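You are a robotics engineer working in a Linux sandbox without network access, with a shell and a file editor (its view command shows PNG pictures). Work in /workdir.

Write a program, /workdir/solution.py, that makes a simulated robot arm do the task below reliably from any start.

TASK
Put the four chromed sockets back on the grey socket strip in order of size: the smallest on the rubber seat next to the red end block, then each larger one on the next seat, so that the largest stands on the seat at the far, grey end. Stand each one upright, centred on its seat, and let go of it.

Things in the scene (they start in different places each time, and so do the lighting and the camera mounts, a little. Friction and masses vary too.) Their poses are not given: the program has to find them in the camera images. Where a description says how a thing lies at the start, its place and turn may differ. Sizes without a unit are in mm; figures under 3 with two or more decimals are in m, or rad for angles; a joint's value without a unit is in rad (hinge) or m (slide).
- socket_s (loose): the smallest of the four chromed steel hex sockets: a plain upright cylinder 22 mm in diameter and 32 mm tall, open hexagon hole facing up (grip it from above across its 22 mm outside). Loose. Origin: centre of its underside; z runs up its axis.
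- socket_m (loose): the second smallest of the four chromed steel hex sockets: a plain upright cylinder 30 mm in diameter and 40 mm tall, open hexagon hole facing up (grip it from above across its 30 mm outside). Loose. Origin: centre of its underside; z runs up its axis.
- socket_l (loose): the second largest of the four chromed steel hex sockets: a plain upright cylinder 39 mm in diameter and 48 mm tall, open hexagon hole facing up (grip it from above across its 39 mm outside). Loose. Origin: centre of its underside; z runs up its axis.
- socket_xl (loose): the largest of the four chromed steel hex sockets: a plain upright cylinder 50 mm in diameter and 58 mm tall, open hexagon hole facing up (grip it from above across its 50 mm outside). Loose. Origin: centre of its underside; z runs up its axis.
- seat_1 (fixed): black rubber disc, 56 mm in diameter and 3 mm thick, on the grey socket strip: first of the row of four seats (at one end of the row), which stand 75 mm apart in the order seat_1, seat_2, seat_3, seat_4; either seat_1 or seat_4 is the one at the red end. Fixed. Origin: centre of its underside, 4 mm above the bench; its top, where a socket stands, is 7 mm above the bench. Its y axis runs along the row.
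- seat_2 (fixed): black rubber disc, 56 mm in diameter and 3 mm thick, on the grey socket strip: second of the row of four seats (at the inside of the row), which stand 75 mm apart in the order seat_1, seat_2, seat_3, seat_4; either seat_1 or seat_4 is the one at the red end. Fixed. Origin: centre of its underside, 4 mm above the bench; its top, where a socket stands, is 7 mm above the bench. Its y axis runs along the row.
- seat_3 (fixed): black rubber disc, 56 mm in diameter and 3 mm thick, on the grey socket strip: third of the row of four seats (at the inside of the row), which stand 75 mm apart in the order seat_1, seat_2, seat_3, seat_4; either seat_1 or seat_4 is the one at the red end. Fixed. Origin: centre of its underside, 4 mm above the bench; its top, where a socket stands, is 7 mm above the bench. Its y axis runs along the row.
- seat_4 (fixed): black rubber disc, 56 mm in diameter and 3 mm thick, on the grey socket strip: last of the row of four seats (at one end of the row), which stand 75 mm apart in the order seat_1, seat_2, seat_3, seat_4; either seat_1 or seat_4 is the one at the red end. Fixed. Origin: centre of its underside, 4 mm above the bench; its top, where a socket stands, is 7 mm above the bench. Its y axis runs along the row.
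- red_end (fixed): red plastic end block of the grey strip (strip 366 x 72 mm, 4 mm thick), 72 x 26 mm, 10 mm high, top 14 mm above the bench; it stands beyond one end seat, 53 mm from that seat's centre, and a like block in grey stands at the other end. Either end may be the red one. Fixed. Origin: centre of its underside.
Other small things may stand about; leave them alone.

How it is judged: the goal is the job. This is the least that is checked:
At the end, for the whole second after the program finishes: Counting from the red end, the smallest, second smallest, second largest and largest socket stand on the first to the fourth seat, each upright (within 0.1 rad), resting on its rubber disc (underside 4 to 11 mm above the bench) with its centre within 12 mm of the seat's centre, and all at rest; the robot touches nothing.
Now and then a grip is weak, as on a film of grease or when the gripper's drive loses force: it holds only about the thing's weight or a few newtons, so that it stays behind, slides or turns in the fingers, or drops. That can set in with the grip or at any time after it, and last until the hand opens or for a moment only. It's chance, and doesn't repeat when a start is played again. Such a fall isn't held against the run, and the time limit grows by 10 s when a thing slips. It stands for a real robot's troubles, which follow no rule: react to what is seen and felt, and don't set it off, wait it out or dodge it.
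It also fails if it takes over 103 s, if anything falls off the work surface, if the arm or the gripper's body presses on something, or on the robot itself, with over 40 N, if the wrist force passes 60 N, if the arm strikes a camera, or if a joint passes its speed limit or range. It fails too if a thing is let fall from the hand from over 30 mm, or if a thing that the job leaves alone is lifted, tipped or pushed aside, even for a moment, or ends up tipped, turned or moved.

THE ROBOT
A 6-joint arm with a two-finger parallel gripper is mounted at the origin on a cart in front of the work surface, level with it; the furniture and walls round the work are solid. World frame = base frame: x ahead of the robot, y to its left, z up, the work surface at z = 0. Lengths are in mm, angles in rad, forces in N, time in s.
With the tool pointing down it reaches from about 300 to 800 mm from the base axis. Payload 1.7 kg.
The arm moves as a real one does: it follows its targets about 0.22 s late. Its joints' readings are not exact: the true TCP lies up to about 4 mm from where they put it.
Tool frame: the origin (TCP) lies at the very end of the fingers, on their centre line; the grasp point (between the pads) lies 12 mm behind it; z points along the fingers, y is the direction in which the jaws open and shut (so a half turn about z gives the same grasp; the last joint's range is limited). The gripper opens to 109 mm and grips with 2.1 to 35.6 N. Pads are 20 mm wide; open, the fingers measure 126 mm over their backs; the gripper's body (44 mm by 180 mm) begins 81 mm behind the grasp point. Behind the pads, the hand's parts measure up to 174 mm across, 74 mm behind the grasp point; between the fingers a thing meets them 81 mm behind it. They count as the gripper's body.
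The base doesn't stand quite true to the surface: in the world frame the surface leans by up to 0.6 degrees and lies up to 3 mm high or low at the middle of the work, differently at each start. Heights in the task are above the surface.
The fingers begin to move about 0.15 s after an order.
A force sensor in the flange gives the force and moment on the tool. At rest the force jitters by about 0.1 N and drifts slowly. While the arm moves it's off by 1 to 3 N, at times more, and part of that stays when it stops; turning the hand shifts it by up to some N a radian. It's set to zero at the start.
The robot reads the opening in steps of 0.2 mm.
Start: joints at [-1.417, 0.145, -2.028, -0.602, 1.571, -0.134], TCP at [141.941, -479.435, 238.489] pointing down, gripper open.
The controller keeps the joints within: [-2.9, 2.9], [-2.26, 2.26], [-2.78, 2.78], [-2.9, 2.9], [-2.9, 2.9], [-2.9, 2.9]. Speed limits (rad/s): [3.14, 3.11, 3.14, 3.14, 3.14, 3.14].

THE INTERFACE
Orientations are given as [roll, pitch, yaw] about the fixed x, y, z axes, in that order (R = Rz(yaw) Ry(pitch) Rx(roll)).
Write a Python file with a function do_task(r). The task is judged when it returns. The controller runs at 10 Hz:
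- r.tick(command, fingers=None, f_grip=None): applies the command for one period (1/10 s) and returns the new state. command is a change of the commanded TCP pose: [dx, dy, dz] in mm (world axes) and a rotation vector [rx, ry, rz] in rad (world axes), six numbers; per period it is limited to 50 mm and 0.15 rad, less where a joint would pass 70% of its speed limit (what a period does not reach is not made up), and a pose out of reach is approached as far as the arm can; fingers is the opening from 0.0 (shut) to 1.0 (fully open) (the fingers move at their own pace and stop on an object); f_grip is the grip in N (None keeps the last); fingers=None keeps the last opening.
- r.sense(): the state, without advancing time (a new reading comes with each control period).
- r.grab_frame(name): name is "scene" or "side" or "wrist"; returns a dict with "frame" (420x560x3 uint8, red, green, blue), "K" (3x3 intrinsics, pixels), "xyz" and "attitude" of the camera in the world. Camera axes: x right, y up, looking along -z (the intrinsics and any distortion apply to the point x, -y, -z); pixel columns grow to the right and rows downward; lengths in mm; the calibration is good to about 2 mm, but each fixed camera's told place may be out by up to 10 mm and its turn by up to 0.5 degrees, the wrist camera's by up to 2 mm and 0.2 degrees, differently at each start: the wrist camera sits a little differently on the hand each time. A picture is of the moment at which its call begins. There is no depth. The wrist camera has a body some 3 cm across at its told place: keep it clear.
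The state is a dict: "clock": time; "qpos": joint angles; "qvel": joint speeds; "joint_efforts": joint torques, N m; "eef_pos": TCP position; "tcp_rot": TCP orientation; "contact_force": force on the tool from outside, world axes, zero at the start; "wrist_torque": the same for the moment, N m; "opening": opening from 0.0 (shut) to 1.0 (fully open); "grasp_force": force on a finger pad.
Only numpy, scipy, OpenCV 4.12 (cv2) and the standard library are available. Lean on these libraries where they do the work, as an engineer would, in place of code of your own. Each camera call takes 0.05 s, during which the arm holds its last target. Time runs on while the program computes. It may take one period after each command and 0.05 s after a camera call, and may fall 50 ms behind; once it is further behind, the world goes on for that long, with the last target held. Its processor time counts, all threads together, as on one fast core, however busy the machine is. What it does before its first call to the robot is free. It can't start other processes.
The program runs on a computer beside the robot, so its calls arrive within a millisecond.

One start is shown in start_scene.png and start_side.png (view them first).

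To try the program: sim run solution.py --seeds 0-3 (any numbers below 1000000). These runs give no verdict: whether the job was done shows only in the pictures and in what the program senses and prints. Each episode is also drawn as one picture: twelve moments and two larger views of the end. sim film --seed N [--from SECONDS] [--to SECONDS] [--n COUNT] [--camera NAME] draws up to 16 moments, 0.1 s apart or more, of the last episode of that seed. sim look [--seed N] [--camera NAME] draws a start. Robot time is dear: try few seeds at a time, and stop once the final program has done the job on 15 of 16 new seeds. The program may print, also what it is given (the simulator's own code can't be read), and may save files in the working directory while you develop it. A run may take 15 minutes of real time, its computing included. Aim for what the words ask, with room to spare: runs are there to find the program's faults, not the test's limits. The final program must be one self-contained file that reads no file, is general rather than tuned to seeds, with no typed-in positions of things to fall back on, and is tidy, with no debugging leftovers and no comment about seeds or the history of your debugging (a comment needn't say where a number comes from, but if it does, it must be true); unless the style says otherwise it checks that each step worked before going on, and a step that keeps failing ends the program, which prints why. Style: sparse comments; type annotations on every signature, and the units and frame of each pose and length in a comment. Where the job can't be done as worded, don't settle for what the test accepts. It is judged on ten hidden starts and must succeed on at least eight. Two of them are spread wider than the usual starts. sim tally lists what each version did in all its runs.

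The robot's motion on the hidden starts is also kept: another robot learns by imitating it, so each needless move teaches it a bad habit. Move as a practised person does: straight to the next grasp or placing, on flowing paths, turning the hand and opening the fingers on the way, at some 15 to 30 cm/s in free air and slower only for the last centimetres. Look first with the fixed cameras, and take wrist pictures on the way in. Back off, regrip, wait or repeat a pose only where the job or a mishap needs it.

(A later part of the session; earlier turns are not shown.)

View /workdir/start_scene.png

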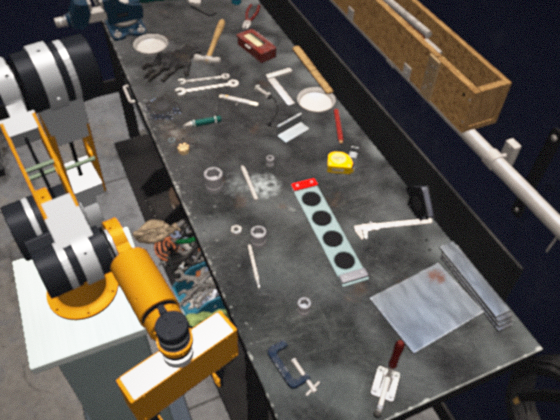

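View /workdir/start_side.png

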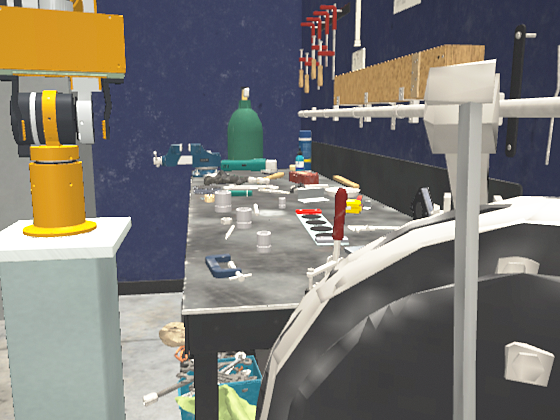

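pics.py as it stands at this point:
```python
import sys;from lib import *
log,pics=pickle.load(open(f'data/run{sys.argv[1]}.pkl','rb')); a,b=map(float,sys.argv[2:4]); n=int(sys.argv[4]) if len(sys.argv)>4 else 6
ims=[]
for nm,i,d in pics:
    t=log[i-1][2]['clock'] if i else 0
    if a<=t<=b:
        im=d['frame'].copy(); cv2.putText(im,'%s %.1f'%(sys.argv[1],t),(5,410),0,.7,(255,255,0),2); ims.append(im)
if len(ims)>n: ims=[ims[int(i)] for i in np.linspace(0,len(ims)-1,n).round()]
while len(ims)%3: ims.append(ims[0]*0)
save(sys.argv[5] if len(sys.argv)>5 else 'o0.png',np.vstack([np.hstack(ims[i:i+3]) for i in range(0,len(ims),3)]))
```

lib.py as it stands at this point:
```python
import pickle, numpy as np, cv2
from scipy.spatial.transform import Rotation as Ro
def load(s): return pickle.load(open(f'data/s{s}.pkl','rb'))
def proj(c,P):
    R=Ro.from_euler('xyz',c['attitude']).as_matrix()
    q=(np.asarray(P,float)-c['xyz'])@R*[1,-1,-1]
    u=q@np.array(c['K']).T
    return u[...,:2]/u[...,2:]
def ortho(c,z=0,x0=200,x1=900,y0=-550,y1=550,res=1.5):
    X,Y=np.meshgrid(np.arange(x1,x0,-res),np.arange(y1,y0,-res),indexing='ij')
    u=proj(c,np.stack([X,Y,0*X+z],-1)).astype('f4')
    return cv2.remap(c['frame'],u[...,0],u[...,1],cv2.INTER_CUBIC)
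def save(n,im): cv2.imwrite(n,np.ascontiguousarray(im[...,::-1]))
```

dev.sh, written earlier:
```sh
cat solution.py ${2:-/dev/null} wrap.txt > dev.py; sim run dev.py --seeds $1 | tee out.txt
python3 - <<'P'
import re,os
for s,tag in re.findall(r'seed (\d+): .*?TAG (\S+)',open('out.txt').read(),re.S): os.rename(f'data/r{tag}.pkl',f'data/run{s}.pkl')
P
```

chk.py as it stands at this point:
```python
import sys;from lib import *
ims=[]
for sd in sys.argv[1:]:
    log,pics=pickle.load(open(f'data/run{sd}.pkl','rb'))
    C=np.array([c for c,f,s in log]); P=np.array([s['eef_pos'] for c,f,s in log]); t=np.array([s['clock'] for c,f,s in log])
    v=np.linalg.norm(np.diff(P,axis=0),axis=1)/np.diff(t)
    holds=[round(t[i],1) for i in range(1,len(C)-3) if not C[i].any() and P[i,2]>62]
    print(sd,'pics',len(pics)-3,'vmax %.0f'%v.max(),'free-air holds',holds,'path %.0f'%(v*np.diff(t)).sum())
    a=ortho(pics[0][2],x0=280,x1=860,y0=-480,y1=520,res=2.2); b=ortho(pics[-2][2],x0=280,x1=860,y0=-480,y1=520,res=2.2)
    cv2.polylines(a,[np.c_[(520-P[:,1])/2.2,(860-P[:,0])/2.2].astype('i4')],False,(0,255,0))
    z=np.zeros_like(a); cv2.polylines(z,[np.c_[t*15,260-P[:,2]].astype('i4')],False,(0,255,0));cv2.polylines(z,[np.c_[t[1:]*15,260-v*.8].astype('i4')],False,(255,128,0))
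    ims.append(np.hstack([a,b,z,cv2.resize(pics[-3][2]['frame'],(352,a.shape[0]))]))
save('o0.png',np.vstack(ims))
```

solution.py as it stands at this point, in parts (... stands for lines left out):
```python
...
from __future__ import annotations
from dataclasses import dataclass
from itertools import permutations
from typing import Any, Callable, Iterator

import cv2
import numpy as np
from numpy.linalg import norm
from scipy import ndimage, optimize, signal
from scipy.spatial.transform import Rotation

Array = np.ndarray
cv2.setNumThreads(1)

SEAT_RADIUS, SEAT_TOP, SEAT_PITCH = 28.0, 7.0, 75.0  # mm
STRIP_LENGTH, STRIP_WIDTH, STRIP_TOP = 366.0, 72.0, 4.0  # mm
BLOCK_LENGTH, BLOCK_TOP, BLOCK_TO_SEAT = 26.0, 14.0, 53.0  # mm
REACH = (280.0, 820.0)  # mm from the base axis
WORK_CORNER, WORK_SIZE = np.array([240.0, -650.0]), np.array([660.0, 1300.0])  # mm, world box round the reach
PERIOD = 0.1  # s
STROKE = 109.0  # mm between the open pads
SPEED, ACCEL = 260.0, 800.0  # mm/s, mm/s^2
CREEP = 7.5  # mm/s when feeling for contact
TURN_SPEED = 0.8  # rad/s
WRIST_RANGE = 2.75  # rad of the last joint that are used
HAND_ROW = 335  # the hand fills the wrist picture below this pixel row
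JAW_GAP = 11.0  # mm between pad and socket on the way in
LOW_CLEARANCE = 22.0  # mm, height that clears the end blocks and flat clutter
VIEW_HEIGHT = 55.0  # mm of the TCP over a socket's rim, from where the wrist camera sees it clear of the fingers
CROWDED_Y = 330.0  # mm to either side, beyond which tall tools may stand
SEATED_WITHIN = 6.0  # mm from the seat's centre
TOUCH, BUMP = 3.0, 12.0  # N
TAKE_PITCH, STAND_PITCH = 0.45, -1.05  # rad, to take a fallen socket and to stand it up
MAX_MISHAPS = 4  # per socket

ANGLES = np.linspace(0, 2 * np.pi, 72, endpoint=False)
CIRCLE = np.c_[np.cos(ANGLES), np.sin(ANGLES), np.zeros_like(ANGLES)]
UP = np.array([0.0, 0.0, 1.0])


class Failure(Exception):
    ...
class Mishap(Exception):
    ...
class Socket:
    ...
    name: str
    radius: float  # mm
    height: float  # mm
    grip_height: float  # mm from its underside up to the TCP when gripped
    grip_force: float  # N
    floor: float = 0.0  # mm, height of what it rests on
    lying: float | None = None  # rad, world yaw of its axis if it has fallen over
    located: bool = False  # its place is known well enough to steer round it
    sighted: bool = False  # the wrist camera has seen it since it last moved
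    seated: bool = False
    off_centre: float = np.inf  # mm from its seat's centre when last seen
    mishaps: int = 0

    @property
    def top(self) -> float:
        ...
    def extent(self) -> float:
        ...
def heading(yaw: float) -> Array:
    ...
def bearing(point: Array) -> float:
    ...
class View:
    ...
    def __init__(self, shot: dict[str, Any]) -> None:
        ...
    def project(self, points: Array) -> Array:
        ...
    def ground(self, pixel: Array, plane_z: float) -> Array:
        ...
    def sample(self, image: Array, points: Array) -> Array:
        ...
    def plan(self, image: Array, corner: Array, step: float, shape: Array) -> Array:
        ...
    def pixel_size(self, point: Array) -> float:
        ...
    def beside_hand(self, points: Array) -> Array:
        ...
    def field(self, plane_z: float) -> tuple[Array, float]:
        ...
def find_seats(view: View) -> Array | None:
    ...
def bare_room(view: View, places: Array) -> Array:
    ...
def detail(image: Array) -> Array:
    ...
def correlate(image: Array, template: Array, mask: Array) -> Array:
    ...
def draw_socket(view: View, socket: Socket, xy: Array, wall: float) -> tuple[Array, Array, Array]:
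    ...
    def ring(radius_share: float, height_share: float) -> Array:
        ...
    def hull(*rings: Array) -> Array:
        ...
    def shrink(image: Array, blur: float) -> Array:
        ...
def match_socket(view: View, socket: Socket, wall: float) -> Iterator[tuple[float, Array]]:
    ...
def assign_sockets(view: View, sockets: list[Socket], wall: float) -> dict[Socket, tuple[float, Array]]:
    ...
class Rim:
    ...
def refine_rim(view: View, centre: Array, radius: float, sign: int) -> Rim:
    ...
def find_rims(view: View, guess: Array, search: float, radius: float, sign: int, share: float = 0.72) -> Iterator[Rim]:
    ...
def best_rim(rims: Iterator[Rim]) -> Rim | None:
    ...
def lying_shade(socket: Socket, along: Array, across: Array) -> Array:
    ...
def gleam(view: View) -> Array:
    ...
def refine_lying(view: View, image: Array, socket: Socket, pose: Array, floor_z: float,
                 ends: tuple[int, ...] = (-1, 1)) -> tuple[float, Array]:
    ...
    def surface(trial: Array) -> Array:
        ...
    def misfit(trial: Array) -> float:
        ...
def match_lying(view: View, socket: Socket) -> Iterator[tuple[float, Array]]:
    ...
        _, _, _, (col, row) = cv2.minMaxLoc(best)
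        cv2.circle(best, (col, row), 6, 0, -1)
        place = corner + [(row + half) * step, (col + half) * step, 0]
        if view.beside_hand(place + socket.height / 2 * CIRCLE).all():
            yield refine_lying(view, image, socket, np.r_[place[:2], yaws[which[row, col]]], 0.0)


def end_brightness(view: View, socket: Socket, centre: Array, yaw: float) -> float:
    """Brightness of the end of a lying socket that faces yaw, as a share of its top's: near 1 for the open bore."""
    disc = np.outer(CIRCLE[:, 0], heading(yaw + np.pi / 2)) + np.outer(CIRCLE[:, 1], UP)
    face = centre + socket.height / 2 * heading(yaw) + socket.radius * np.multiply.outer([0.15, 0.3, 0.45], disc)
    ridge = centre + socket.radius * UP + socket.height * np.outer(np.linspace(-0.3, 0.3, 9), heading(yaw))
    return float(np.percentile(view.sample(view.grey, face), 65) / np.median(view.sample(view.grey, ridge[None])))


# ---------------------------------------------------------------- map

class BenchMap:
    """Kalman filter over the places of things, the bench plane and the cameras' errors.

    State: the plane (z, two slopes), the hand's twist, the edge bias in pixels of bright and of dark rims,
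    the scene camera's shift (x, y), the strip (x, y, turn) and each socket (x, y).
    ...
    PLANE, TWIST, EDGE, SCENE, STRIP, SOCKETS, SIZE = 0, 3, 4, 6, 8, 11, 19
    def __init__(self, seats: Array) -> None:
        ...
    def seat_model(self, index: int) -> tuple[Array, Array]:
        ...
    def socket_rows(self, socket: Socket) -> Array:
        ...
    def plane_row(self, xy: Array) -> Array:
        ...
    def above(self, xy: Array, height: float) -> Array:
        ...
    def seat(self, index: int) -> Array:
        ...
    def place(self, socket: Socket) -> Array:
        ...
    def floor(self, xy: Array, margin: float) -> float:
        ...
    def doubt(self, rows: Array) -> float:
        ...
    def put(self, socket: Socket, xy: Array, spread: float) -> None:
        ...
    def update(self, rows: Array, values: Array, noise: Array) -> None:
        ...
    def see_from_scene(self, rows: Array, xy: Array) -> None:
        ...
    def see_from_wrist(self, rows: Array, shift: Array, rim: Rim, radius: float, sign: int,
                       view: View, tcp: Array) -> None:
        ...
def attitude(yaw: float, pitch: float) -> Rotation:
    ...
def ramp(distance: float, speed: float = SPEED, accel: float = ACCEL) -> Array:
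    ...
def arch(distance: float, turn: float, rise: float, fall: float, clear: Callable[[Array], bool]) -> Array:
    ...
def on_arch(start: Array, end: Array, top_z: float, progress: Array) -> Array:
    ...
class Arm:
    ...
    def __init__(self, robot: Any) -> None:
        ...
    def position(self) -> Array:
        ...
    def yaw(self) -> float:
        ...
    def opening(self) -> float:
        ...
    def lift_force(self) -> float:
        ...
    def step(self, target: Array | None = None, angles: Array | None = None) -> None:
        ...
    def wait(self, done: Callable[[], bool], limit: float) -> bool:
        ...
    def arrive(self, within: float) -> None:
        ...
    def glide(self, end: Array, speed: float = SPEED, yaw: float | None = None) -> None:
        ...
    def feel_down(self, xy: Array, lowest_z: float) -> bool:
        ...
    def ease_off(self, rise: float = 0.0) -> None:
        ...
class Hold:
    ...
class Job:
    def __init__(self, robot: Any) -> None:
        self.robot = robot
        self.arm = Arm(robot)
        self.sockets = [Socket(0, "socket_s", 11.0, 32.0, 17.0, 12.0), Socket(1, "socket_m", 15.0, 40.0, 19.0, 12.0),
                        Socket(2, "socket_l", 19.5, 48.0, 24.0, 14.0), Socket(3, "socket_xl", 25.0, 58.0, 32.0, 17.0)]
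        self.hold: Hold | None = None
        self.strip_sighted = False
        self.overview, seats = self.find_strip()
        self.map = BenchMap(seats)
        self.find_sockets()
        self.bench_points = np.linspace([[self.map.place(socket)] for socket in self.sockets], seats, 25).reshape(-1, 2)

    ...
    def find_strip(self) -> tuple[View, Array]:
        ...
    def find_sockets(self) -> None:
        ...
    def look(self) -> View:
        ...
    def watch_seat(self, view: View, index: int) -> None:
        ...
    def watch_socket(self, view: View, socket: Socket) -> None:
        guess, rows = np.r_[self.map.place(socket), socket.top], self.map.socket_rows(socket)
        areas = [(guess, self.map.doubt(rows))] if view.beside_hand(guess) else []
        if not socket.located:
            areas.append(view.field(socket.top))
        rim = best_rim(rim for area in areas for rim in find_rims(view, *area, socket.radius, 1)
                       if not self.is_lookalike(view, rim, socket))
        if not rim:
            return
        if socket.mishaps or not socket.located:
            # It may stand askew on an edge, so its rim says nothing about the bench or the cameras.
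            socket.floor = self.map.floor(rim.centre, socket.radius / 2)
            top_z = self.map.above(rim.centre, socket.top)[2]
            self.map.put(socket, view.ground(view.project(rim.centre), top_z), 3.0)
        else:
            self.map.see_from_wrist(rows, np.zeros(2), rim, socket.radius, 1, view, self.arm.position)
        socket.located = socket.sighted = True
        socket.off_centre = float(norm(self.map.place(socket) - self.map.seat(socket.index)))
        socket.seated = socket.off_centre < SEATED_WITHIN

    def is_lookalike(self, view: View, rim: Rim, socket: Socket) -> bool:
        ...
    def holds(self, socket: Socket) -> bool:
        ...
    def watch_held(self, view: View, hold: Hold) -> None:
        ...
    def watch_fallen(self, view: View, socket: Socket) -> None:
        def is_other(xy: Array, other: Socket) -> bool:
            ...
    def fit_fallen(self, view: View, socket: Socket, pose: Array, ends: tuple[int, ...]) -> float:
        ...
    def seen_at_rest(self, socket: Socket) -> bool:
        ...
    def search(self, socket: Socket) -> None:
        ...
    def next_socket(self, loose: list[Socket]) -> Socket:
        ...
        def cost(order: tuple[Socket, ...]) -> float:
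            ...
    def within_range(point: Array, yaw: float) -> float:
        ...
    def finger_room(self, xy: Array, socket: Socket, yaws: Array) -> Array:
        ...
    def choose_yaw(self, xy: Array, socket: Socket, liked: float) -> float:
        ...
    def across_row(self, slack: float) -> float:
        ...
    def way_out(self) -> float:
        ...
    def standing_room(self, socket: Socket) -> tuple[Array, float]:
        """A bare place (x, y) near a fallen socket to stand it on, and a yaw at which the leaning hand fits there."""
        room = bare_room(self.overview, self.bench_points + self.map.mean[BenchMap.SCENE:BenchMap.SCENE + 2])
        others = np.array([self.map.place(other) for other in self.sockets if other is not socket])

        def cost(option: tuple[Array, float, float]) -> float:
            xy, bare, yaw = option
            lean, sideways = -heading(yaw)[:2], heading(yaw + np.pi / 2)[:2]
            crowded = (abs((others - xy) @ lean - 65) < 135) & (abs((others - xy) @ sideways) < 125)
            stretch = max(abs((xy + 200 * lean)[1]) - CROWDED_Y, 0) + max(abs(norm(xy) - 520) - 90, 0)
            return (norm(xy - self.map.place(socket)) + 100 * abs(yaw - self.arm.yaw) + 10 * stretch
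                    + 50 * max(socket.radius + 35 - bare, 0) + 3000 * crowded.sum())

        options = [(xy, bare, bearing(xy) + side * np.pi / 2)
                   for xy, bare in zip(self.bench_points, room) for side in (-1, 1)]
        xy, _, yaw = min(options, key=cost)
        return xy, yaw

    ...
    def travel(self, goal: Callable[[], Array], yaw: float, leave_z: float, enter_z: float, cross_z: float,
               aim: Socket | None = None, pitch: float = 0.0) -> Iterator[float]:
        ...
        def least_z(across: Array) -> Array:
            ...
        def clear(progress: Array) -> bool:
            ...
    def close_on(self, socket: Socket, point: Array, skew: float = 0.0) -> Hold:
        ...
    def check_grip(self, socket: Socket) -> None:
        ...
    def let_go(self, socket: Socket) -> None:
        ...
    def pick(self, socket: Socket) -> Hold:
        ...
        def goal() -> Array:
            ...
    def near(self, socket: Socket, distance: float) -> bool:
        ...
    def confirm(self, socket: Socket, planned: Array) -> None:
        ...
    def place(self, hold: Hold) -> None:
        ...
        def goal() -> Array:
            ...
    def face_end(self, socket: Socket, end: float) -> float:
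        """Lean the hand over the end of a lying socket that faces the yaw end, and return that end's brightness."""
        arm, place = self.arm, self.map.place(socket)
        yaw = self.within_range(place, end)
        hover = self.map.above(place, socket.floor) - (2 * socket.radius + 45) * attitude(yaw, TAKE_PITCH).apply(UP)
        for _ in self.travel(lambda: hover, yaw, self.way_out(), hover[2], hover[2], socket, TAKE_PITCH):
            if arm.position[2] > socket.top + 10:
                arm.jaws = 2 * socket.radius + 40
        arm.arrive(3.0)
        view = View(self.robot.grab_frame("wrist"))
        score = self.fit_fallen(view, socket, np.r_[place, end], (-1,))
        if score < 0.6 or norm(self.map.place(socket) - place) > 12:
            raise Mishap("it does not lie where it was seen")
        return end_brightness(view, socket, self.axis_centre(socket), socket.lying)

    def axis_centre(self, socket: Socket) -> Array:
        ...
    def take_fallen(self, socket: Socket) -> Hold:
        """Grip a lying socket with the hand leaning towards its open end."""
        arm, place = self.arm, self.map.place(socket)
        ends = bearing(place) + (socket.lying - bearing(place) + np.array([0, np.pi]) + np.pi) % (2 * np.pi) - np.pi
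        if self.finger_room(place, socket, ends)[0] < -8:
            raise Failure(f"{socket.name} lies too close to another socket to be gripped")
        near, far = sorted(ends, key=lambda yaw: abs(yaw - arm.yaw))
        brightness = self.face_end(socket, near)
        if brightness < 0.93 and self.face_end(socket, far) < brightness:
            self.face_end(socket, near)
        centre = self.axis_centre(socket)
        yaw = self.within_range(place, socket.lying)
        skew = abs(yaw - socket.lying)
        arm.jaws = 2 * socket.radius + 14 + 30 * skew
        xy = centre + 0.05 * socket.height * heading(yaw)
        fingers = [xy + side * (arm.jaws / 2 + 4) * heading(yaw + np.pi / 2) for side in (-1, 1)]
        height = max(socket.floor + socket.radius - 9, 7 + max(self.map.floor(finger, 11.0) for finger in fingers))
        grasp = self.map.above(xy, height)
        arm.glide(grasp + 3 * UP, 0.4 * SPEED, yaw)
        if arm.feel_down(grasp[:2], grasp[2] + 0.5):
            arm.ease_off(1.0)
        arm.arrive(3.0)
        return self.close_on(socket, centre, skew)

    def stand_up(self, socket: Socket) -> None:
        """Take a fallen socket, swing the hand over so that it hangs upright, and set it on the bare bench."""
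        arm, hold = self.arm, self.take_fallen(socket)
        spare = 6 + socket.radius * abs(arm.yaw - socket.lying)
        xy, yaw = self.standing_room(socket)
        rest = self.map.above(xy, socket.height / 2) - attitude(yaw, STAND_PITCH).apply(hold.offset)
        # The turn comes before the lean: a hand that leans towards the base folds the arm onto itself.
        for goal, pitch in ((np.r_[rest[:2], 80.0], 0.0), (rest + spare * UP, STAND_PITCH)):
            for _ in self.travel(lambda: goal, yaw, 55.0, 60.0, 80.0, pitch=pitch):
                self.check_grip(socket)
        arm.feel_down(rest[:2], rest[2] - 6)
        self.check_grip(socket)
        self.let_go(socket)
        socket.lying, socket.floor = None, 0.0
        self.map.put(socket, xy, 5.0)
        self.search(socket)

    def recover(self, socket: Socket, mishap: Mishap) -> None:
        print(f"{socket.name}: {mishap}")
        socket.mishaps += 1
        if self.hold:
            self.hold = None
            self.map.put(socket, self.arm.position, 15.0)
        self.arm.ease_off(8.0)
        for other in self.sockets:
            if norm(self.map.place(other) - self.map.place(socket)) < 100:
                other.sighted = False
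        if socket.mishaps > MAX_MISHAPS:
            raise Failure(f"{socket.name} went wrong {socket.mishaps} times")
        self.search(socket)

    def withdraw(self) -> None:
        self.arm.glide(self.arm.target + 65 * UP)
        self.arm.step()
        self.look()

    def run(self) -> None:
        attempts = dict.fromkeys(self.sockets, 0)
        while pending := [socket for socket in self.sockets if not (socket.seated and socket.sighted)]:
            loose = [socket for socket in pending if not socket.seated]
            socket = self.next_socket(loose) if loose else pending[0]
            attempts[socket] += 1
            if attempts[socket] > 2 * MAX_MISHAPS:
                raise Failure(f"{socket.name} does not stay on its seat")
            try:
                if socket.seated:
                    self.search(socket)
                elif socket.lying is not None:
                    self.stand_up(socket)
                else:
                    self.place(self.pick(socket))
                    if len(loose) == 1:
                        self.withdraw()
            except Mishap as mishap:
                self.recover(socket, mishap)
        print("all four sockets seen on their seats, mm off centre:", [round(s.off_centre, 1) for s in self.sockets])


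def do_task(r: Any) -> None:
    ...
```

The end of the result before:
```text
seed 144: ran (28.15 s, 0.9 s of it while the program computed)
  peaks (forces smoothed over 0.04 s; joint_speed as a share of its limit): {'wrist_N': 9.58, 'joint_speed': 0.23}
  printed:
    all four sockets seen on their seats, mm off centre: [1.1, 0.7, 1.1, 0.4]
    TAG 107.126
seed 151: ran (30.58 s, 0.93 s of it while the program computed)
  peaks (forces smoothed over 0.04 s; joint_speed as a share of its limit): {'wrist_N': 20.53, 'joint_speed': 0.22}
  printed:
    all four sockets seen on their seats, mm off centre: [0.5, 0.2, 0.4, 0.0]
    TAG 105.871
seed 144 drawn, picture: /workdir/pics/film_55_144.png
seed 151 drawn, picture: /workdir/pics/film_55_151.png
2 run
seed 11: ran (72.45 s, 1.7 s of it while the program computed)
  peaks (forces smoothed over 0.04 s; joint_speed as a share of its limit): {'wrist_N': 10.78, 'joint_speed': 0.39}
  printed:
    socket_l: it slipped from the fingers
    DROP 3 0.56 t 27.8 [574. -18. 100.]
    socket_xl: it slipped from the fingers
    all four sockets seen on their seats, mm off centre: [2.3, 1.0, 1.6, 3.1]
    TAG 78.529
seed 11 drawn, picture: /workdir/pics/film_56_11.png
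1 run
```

```bash
cd /workdir; python3 - <<'E'
import pickle,numpy as np
log,pics=pickle.load(open('data/run11.pkl','rb')); last=None
for i,(c,f,s) in enumerate(log):
    k=(round(f,2),s['grasp_force']>3)
    if k!=last: print('%.1f'%s['clock'],s['eef_pos'].round(),s['tcp_rot'][1:].round(2),round(f*109),round(s['opening']*109,1),round(s['grasp_force'],1))
    last=k
E
python3 pics.py 11 3 70 15
```

View /workdir/o0.png

```text
1.2 [ 142. -479.  238.] [ 0.   -1.28] 109 109.0 0.0
1.3 [ 142. -479.  238.] [ 0.   -1.28] 52 109.0 0.0
4.1 [ 430. -148.   21.] [-0.   -1.69] 0 52.0 0.0
4.4 [ 431. -148.   20.] [-0.   -1.69] 0 29.6 12.0
7.7 [608.  -2.  27.] [-0.   -1.69] 44 29.6 12.0
7.8 [608.  -2.  27.] [-0.   -1.69] 44 33.1 0.0
8.3 [609.   3.  73.] [-0.   -1.69] 61 44.0 0.0
10.1 [507. 164.  24.] [-0.   -1.69] 0 61.0 0.0
10.4 [507. 164.  23.] [-0.   -1.69] 0 38.8 14.0
11.0 [511. 162.  50.] [-0.   -1.68] 0 8.3 0.0
11.6 [516. 158.  86.] [-0.   -1.69] 109 0.5 0.0
12.3 [509. 162. 102.] [-0.   -1.69] 61 88.1 0.0
13.2 [506. 163.  25.] [-0.   -1.69] 0 61.0 0.0
13.5 [506. 163.  24.] [-0.   -1.69] 0 38.8 14.0
16.0 [636.  66.  31.] [-0.   -1.69] 53 38.8 14.0
16.1 [636.  66.  31.] [-0.   -1.69] 53 42.1 0.0
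16.7 [634.  67.  78.] [-0.   -1.69] 44 53.0 0.0
18.8 [413. 230.  15.] [-0.   -1.69] 0 44.0 0.0
19.1 [415. 230.  14.] [-0.   -1.69] 0 21.5 12.0
23.2 [581. -74.  15.] [-0.   -1.69] 36 21.7 12.0
23.3 [581. -74.  15.] [-0.   -1.69] 36 25.1 0.0
23.9 [580. -80.  72.] [-0.   -1.69] 72 36.1 0.0
25.8 [ 438. -261.   31.] [-0.   -1.69] 0 71.9 0.0
26.1 [ 438. -261.   29.] [-0.   -1.69] 0 49.8 17.0
27.9 [561. -42. 102.] [-0.   -1.69] 54 49.8 17.0
28.0 [572. -23. 102.] [-0.   -1.69] 54 52.2 0.0
28.1 [585.  -2. 103.] [-0.   -1.69] 0 53.7 0.0
28.7 [633.  85. 109.] [-0.   -1.69] 109 0.5 0.0
31.7 [623. 119. 201.] [-0.   -1.68] 90 109.0 0.0
34.7 [590. 164.  83.] [0.45 0.1 ] 64 90.0 0.0
36.1 [555. 158.  14.] [0.45 0.12] 0 64.0 0.0
36.3 [555. 158.  13.] [0.45 0.12] 0 49.8 17.0
42.1 [418. 188.  30.] [-1.05  1.98] 64 49.8 17.0
42.2 [418. 188.  30.] [-1.05  1.98] 64 53.2 0.0
42.9 [422. 184.  89.] [-0.99  1.98] 109 64.0 0.0
44.8 [421. 180. 114.] [-0.    1.97] 72 109.0 0.0
46.1 [423. 179.  30.] [-0.    1.46] 0 71.9 0.0
46.4 [424. 178.  30.] [-0.    1.46] 0 49.8 17.0
49.5 [663. 136.  37.] [-0.    1.45] 64 49.8 17.0
49.6 [663. 136.  37.] [-0.    1.45] 64 53.2 0.0
50.5 [662. 136. 102.] [-0.    1.45] 109 64.0 0.0
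53.4 [599. -71. 201.] [-0.    1.45] 70 109.0 0.0
55.6 [721. -28.  66.] [0.45 0.43] 44 70.0 0.0
56.9 [690. -43.   6.] [0.45 0.43] 0 44.0 0.0
57.1 [690. -43.   6.] [0.45 0.43] 0 29.8 12.0
64.1 [511.  11.  16.] [-1.05 -1.54] 44 29.8 12.0
64.2 [511.  11.  16.] [-1.05 -1.54] 44 33.1 0.0
65.0 [509.  14.  83.] [-0.87 -1.53] 109 44.0 0.0
66.7 [509.  17.  96.] [-0.   -1.54] 52 109.0 0.0
67.6 [508.  17.  16.] [-0.   -1.69] 0 52.0 0.0
67.9 [510.  18.  16.] [-0.   -1.69] 0 29.8 12.0
70.2 [608.  -4.  24.] [-0.   -1.69] 44 29.8 12.0
70.2 [608.  -4.  24.] [-0.   -1.69] 44 33.1 0.0
```

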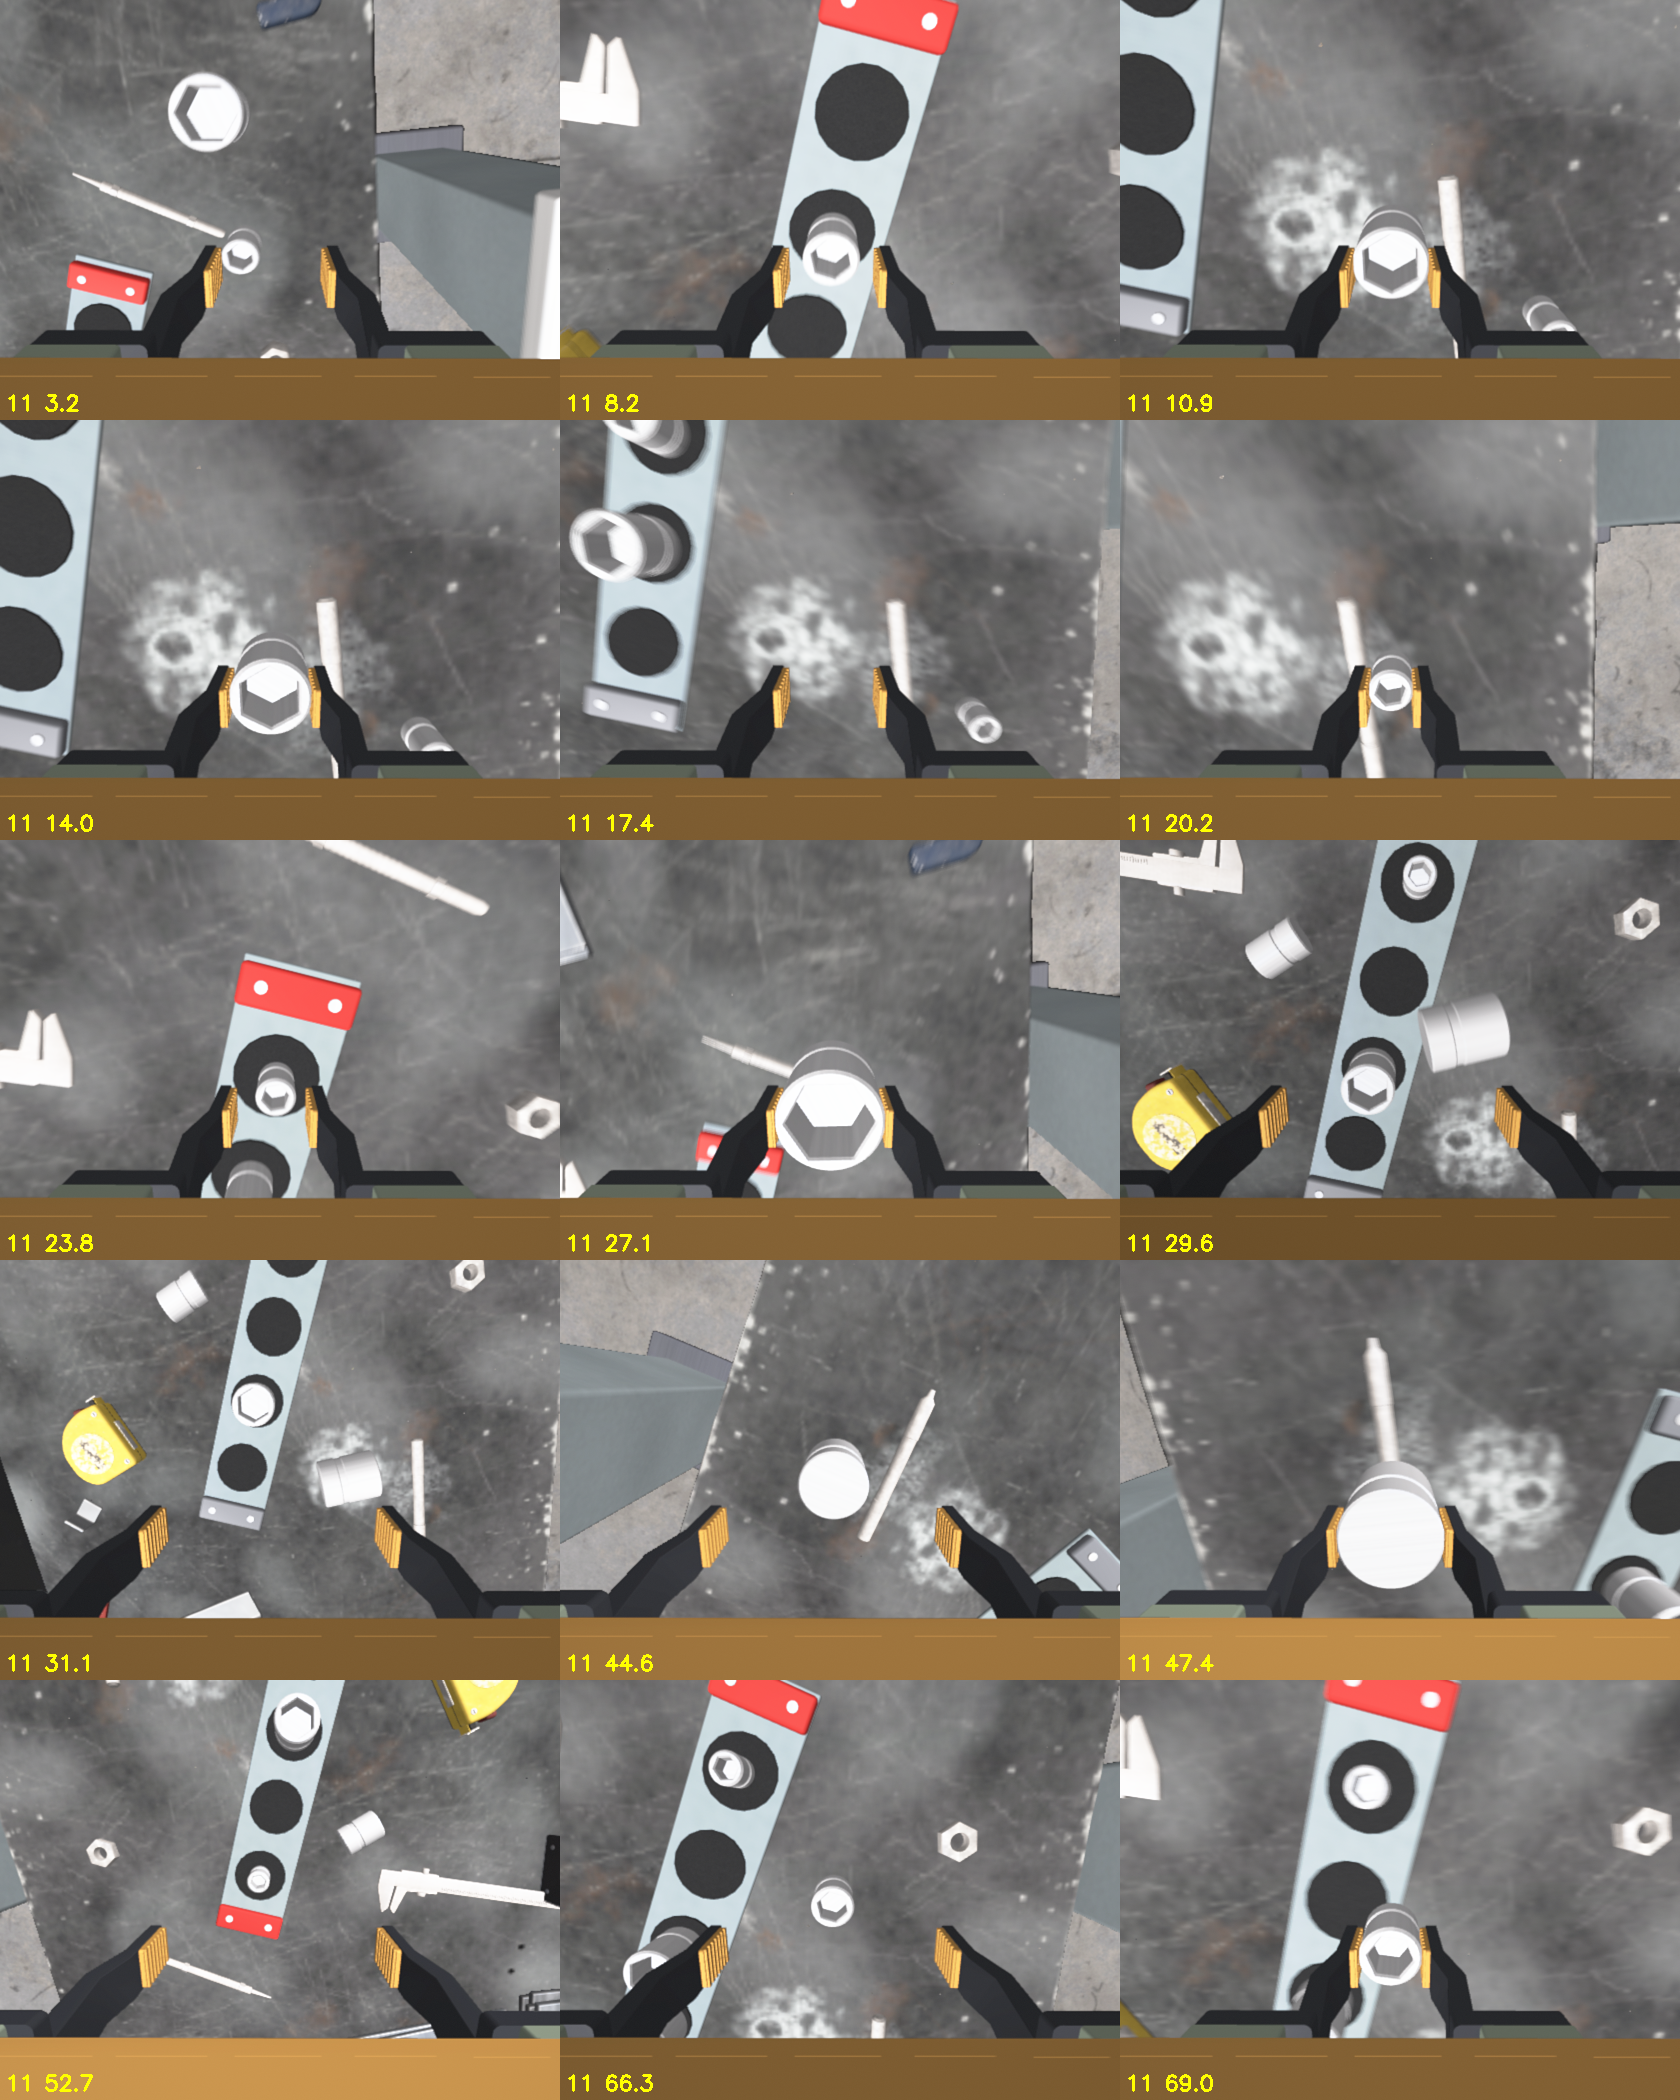

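```bash
cd /workdir; cp data/run11.pkl keep/e11.pkl; for s in 12 13 15 10; do cp data/run$s.pkl keep/e$s.pkl; done; cat > ends.py <<'E'
from solution import *
import pickle,glob
from lib import save
SS=[Socket(0, "socket_s", 11.0, 32.0, 17.0, 12.0), Socket(1, "socket_m", 15.0, 40.0, 19.0, 12.0),Socket(2, "socket_l", 19.5, 48.0, 24.0, 14.0), Socket(3, "socket_xl", 25.0, 58.0, 32.0, 17.0)]
ims=[]
for f in sorted(glob.glob('keep/*.pkl')):
    log,pics=pickle.load(open(f,'rb'))
    for n,i,d in pics:
        st=log[i-1][2]
        if n=='wrist' and st['tcp_rot'][1]>.3:
            s=min(SS,key=lambda s:abs(2*s.radius+40-log[i-1][1]*109)); v=View(d); yaw=st['tcp_rot'][2]
            p=st['eef_pos']+(2*s.radius+45)*attitude(yaw,.45).apply(UP)
            sc,pose=refine_lying(v,gleam(v),s,np.r_[p[:2],yaw],p[2],(-1,))
            if sc<.6: continue
            c=np.r_[pose[:2],p[2]+s.radius]; yaw=pose[2]
            disc = np.outer(CIRCLE[:, 0], heading(yaw + np.pi / 2)) + np.outer(CIRCLE[:, 1], UP)
            face = c + s.height / 2 * heading(yaw) + s.radius * np.multiply.outer(np.linspace(.1,.7,7), disc)
            F=v.sample(v.grey,face)
            a,b=np.meshgrid(np.linspace(-.45,.45,46)*s.height,np.linspace(-1,1,9))
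            pts=c+a[...,None]*heading(yaw)+s.radius*(np.sin(b)[...,None]*heading(yaw+np.pi/2)+np.cos(b)[...,None]*UP)
            pr=v.sample(v.grey,pts).mean(0); dv=abs(pr-ndimage.median_filter(pr,11,mode='nearest'))
            im=cv2.resize(d['frame'][170:300,215:345],None,fx=1.8,fy=1.8,interpolation=cv2.INTER_CUBIC)
            for q in v.project(face[-1,::4]): cv2.circle(im,(int((q[0]-215+.5)*1.8),int((q[1]-170+.5)*1.8)),0,(255,0,0))
            cv2.putText(im,'b%.2f r%.0f g%.1f/%.1f'%(end_brightness(v,s,c,yaw),np.ptp(np.percentile(F,[8,92])),dv[8:20].max(),dv[26:38].max()),(0,228),0,.5,(255,255,0)); ims.append(im)
while len(ims)%7: ims.append(ims[0]*0)
save('o0.png',np.vstack([np.hstack(ims[i:i+7]) for i in range(0,len(ims),7)]))
log,pics=pickle.load(open('keep/e11.pkl','rb')); v=View(pics[0][2]); G=np.mgrid[800:300:-2,500:-500:-2].reshape(2,-1).T
from lib import ortho
save('o1.png',np.hstack([np.dstack([np.clip(bare_room(v,G).reshape(250,500)*3,0,255).astype('u1')]*3),ortho(pics[0][2],0,300,800,-500,500,2)]))
E
python3 ends.py
```

View /workdir/o0.png

View /workdir/o1.png

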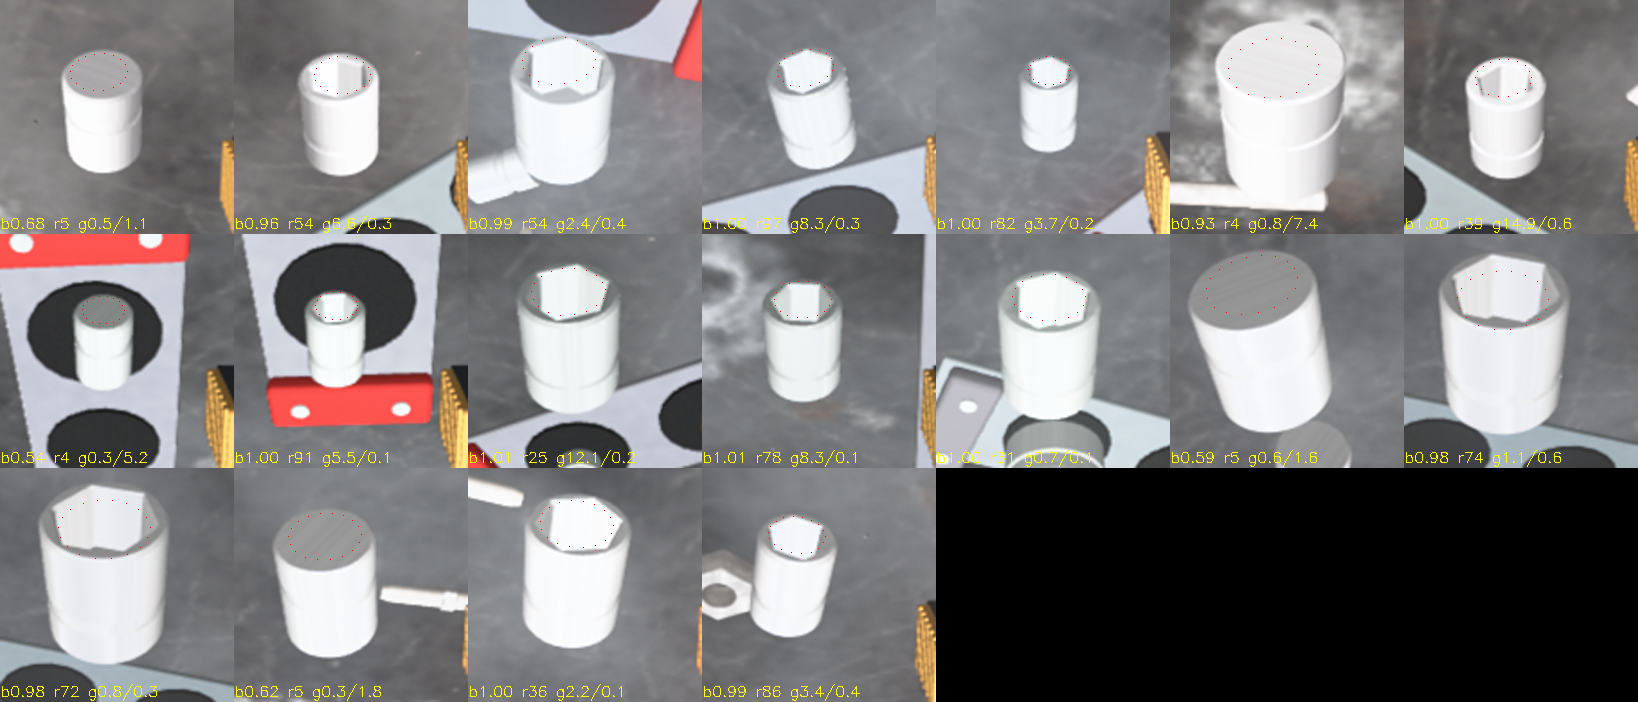

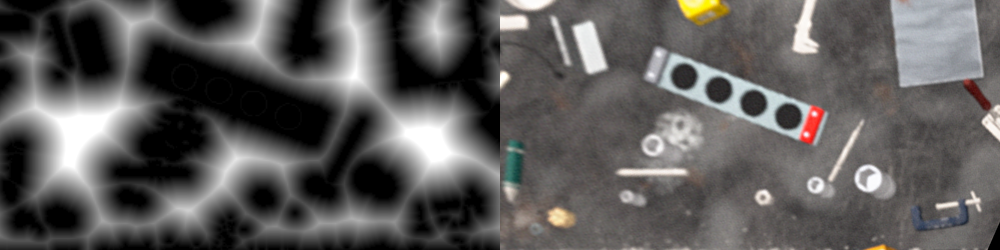

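```bash
cd /workdir; python3 - <<'E'
s=open('solution.py').read()
def rep(a,b):
    global s
    assert s.count(a)==1,(s.count(a),a); s=s.replace(a,b)
a=s.index('def end_brightness'); b=s.index('# ---------------------------------------------------------------- map')
s=s[:a]+'''def relief(view: View, centre: Array, radius: float, normal: Array) -> float:
    """Spread of grey levels over a socket's end face: small on the closed end, large on the one with the bore."""
    disc = CIRCLE[:, :2] @ linalg.null_space(normal[None]).T
    face = view.sample(view.grey, centre + radius * np.multiply.outer(np.linspace(0.1, 0.7, 7), disc))
    return float(np.ptp(np.percentile(face, [4, 96])))


'''+s[b:]
rep("from scipy import ndimage,","from scipy import linalg, ndimage,")
rep("MAX_MISHAPS = 4","BORE_RELIEF = 13.0  # grey levels\nMAX_MISHAPS = 4")
rep("    located: bool","    inverted: bool = False\n    located: bool")
rep("and return that end's brightness.","and return that end's relief.")
rep('''        return end_brightness(view, socket, self.axis_centre(socket), socket.lying)
''','''        axis = heading(socket.lying)
        return relief(view, self.axis_centre(socket) + socket.height / 2 * axis, socket.radius, axis)
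''')
rep('''        brightness = self.face_end(socket, near)
        if brightness < 0.93 and self.face_end(socket, far) < brightness:
''','''        first = self.face_end(socket, near)
        if first < BORE_RELIEF and self.face_end(socket, far) < first:
''')
rep('''        socket.seated = socket.off_centre < SEATED_WITHIN
''','''        if norm((rim.centre - view.eye)[:2]) > 0.2 * (view.eye - rim.centre)[2]:  # the bore shows only at a slant
            socket.inverted = self.fallen and relief(view, rim.centre, rim.radius, UP) < BORE_RELIEF
        socket.seated = socket.off_centre < SEATED_WITHIN and not socket.inverted
''')
rep("        self.strip_sighted = False\n","        self.strip_sighted = False\n        self.fallen = False  # whether any socket has slipped from the hand\n")
rep('''            self.hold = None
            self.map.put(socket, self.arm.position, 15.0)''','''            self.hold, self.fallen = None, True
            self.map.put(socket, self.arm.position, 15.0)''')
rep('''        self.bench_points = np.linspace([[self.map.place(socket)] for socket in self.sockets], seats, 25).reshape(-1, 2)
''','''        things = np.vstack([seats] + [self.map.place(socket) for socket in self.sockets])
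        (x0, y0), (x1, y1) = things.min(0), things.max(0)
        self.bench_points = np.mgrid[x0:x1:15, y0:y1:15].reshape(2, -1).T  # mm, world: places sure to be on the bench
''')
rep("+ 50 * max(socket.radius + 35 - bare, 0) + 3000 *","+ 100 * max(socket.radius + 35 - bare, 0) + 3000 *")
rep('"""A bare place (x, y) near a fallen socket to stand it on,','"""A bare place (x, y) near a fallen socket to set it on,')
a=s.index("    def stand_up"); b=s.index("    def recover")
s=s[:a]+'''    def swing_over(self, hold: Hold, height: float, spare: float) -> None:
        """Lean the hand far over and set the socket on bare bench, its followed point at height, give or take spare."""
        arm, socket = self.arm, hold.socket
        xy, yaw = self.standing_room(socket)
        rest = self.map.above(xy, height) - attitude(yaw, STAND_PITCH).apply(hold.offset)
        # The turn comes before the lean: a hand that leans towards the base folds the arm onto itself.
        for goal, pitch in ((np.r_[rest[:2], 80.0], 0.0), (rest + spare * UP, STAND_PITCH)):
            for _ in self.travel(lambda: goal, yaw, 55.0, 60.0, 80.0, pitch=pitch):
                self.check_grip(socket)
        arm.feel_down(rest[:2], rest[2] - spare)
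        self.check_grip(socket)
        self.let_go(socket)
        socket.lying, socket.inverted, socket.floor = None, False, 0.0
        self.map.put(socket, xy, 5.0)
        self.search(socket)

    def stand_up(self, socket: Socket) -> None:
        hold = self.take_fallen(socket)
        self.swing_over(hold, socket.height / 2, 6 + socket.radius * abs(self.arm.yaw - socket.lying))

    def lay_down(self, hold: Hold) -> None:
        """Tip a socket that stood upside down onto its side, from where it can be stood up."""
        socket = hold.socket
        self.swing_over(hold, socket.height * np.cos(STAND_PITCH) - socket.radius * np.sin(STAND_PITCH), 6.0)

    def put_back(self, socket: Socket, last: bool) -> None:
        hold = self.pick(socket)
        if socket.inverted:
            self.lay_down(hold)
            return
        self.place(hold)
        if last:
            self.arm.glide(self.arm.target + 65 * UP)
            self.arm.step()
            self.look()

'''+s[b:]
a=s.index("    def withdraw"); b=s.index("    def run(self)")
s=s[:a]+s[b:]
rep('''                    self.place(self.pick(socket))
                    if len(loose) == 1:
                        self.withdraw()
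''','''                    self.put_back(socket, last=len(loose) == 1)
''')
open('solution.py','w').write(s)
E
awk 'length>120{print FNR": "length}' solution.py
sed -i "s/end_brightness(v,s,c,yaw)/relief(v,c+s.height\/2*heading(yaw),s.radius,heading(yaw))/; s/; ims.append(im)$/; ims.append(im); print(round(relief(v,c+s.height\/2*heading(yaw),s.radius,heading(yaw))),end=' ')/" ends.py; python3 ends.py; echo
python3 - <<'E'
from solution import *
import pickle
SS=[Socket(0, "socket_s", 11.0, 32.0, 17.0, 12.0), Socket(1, "socket_m", 15.0, 40.0, 19.0, 12.0),Socket(2, "socket_l", 19.5, 48.0, 24.0, 14.0), Socket(3, "socket_xl", 25.0, 58.0, 32.0, 17.0)]
for sd in (11,20,117,133,151):
    log,pics=pickle.load(open(f'data/run{sd}.pkl','rb')); o=[]
    for n,i,d in pics:
        if n=='wrist':
            v=View(d)
            for s in SS:
                r=best_rim(find_rims(v,*v.field(s.height),s.radius,1))
                if r and norm((r.centre - v.eye)[:2]) > 0.2 * (v.eye - r.centre)[2]: o.append((round(relief(v,r.centre,r.radius,UP)),s.index))
    print(sd,sorted(o)[:12])
E
cat > inv.txt <<'E'

_fe=Job.face_end; _su=Job.stand_up; _n=[0]
def _f(self,s,e):
    r=_fe(self,s,e); print('relief',round(r)); return (30-r) if _n[0]==1 else r
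def _s(self,s): _n[0]+=1; print('stand_up',s.name,'t %.1f'%self.arm.state['clock']); _su(self,s)
Job.face_end=_f; Job.stand_up=_s
_ld=Job.lay_down
def _l(self,h): print('lay_down t %.1f'%self.arm.state['clock']); _ld(self,h)
Job.lay_down=_l
E
sed 's/_done=set()/_done={0,1,3}/; s/f=_r.uniform(.1,.85)/f=.57/' drop.txt > d3.txt; cat inv.txt >> d3.txt; bash dev.sh 12 d3.txt; sed 's/_done=set()/_done={2,3}/; s/f=_r.uniform(.1,.85)/f=.45/' drop.txt > d4.txt; bash dev.sh 20,9 d4.txt; python3 chk.py 12 20 9 >/dev/null
```

View /workdir/o0.png

```text
6 76 61 105 104 5 41 5 119 102 113 73 6 101 98 6 71 100 
11 [(2, 3), (2, 3), (2, 3), (2, 3), (2, 3), (4, 3), (5, 3), (58, 0), (60, 0), (100, 0), (101, 0), (101, 0)]
20 [(55, 0), (65, 2), (91, 3), (91, 3), (92, 3), (106, 3), (106, 3), (107, 3), (108, 3), (110, 1), (110, 1), (110, 1)]
117 [(59, 2), (61, 2), (64, 1), (74, 1), (83, 1), (85, 0), (85, 3), (85, 3), (87, 3), (89, 0), (92, 0), (94, 0)]
133 [(48, 0), (61, 1), (63, 0), (64, 0), (64, 0), (66, 2), (67, 0), (69, 0), (70, 1), (70, 1), (71, 1), (73, 2)]
151 [(65, 0), (71, 1), (78, 1), (81, 1), (87, 0), (96, 2), (104, 0), (107, 0), (107, 2), (108, 2), (110, 2), (112, 1)]
seed 12: ran (30.8 s, 0.35 s of it while the program computed)
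  peaks (forces smoothed over 0.04 s; joint_speed as a share of its limit): {'wrist_N': 9.89, 'joint_speed': 0.29}
  printed:
    DROP 2 0.57 t 4.9 [541. -50.  59.]
    socket_l: it slipped from the fingers
    all four sockets seen on their seats, mm off centre: [0.6, 0.9, 0.7, 0.4]
    TAG 103.720
seed 12 drawn, picture: /workdir/pics/film_57_12.png
1 run
seed 20: ran (50.47 s, 2.42 s of it while the program computed)
  peaks (forces smoothed over 0.04 s; joint_speed as a share of its limit): {'wrist_N': 21.92, 'joint_speed': 0.48}
  printed:
    DROP 0 0.45 t 12.1 [484. 111.  50.]
    socket_s: it slipped from the fingers
    DROP 1 0.45 t 29.8 [472. 233. 101.]
    socket_m: it slipped from the fingers
    socket_m: it does not lie where it was seen
    socket_m: it does not lie where it was seen
    socket_m: it does not lie where it was seen
    socket_m: it does not lie where it was seen
    stopped: socket_m went wrong 5 times
    TAG 78.004
seed 9: ran (69.43 s, 1.68 s of it while the program computed)
  peaks (forces smoothed over 0.04 s; joint_speed as a share of its limit): {'wrist_N': 12.15, 'joint_speed': 0.28}
  printed:
    socket_xl: it slipped from the fingers
    DROP 1 0.45 t 19.9 [605. -49.  50.]
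    socket_m: it slipped from the fingers
    DROP 0 0.45 t 26.4 [ 567. -126.   49.]
    socket_s: it slipped from the fingers
    all four sockets seen on their seats, mm off centre: [2.5, 1.4, 0.3, 1.0]
    TAG 99.011
seed 9 drawn, picture: /workdir/pics/film_59_9.png
seed 20 drawn, picture: /workdir/pics/film_59_20.png
2 run
```

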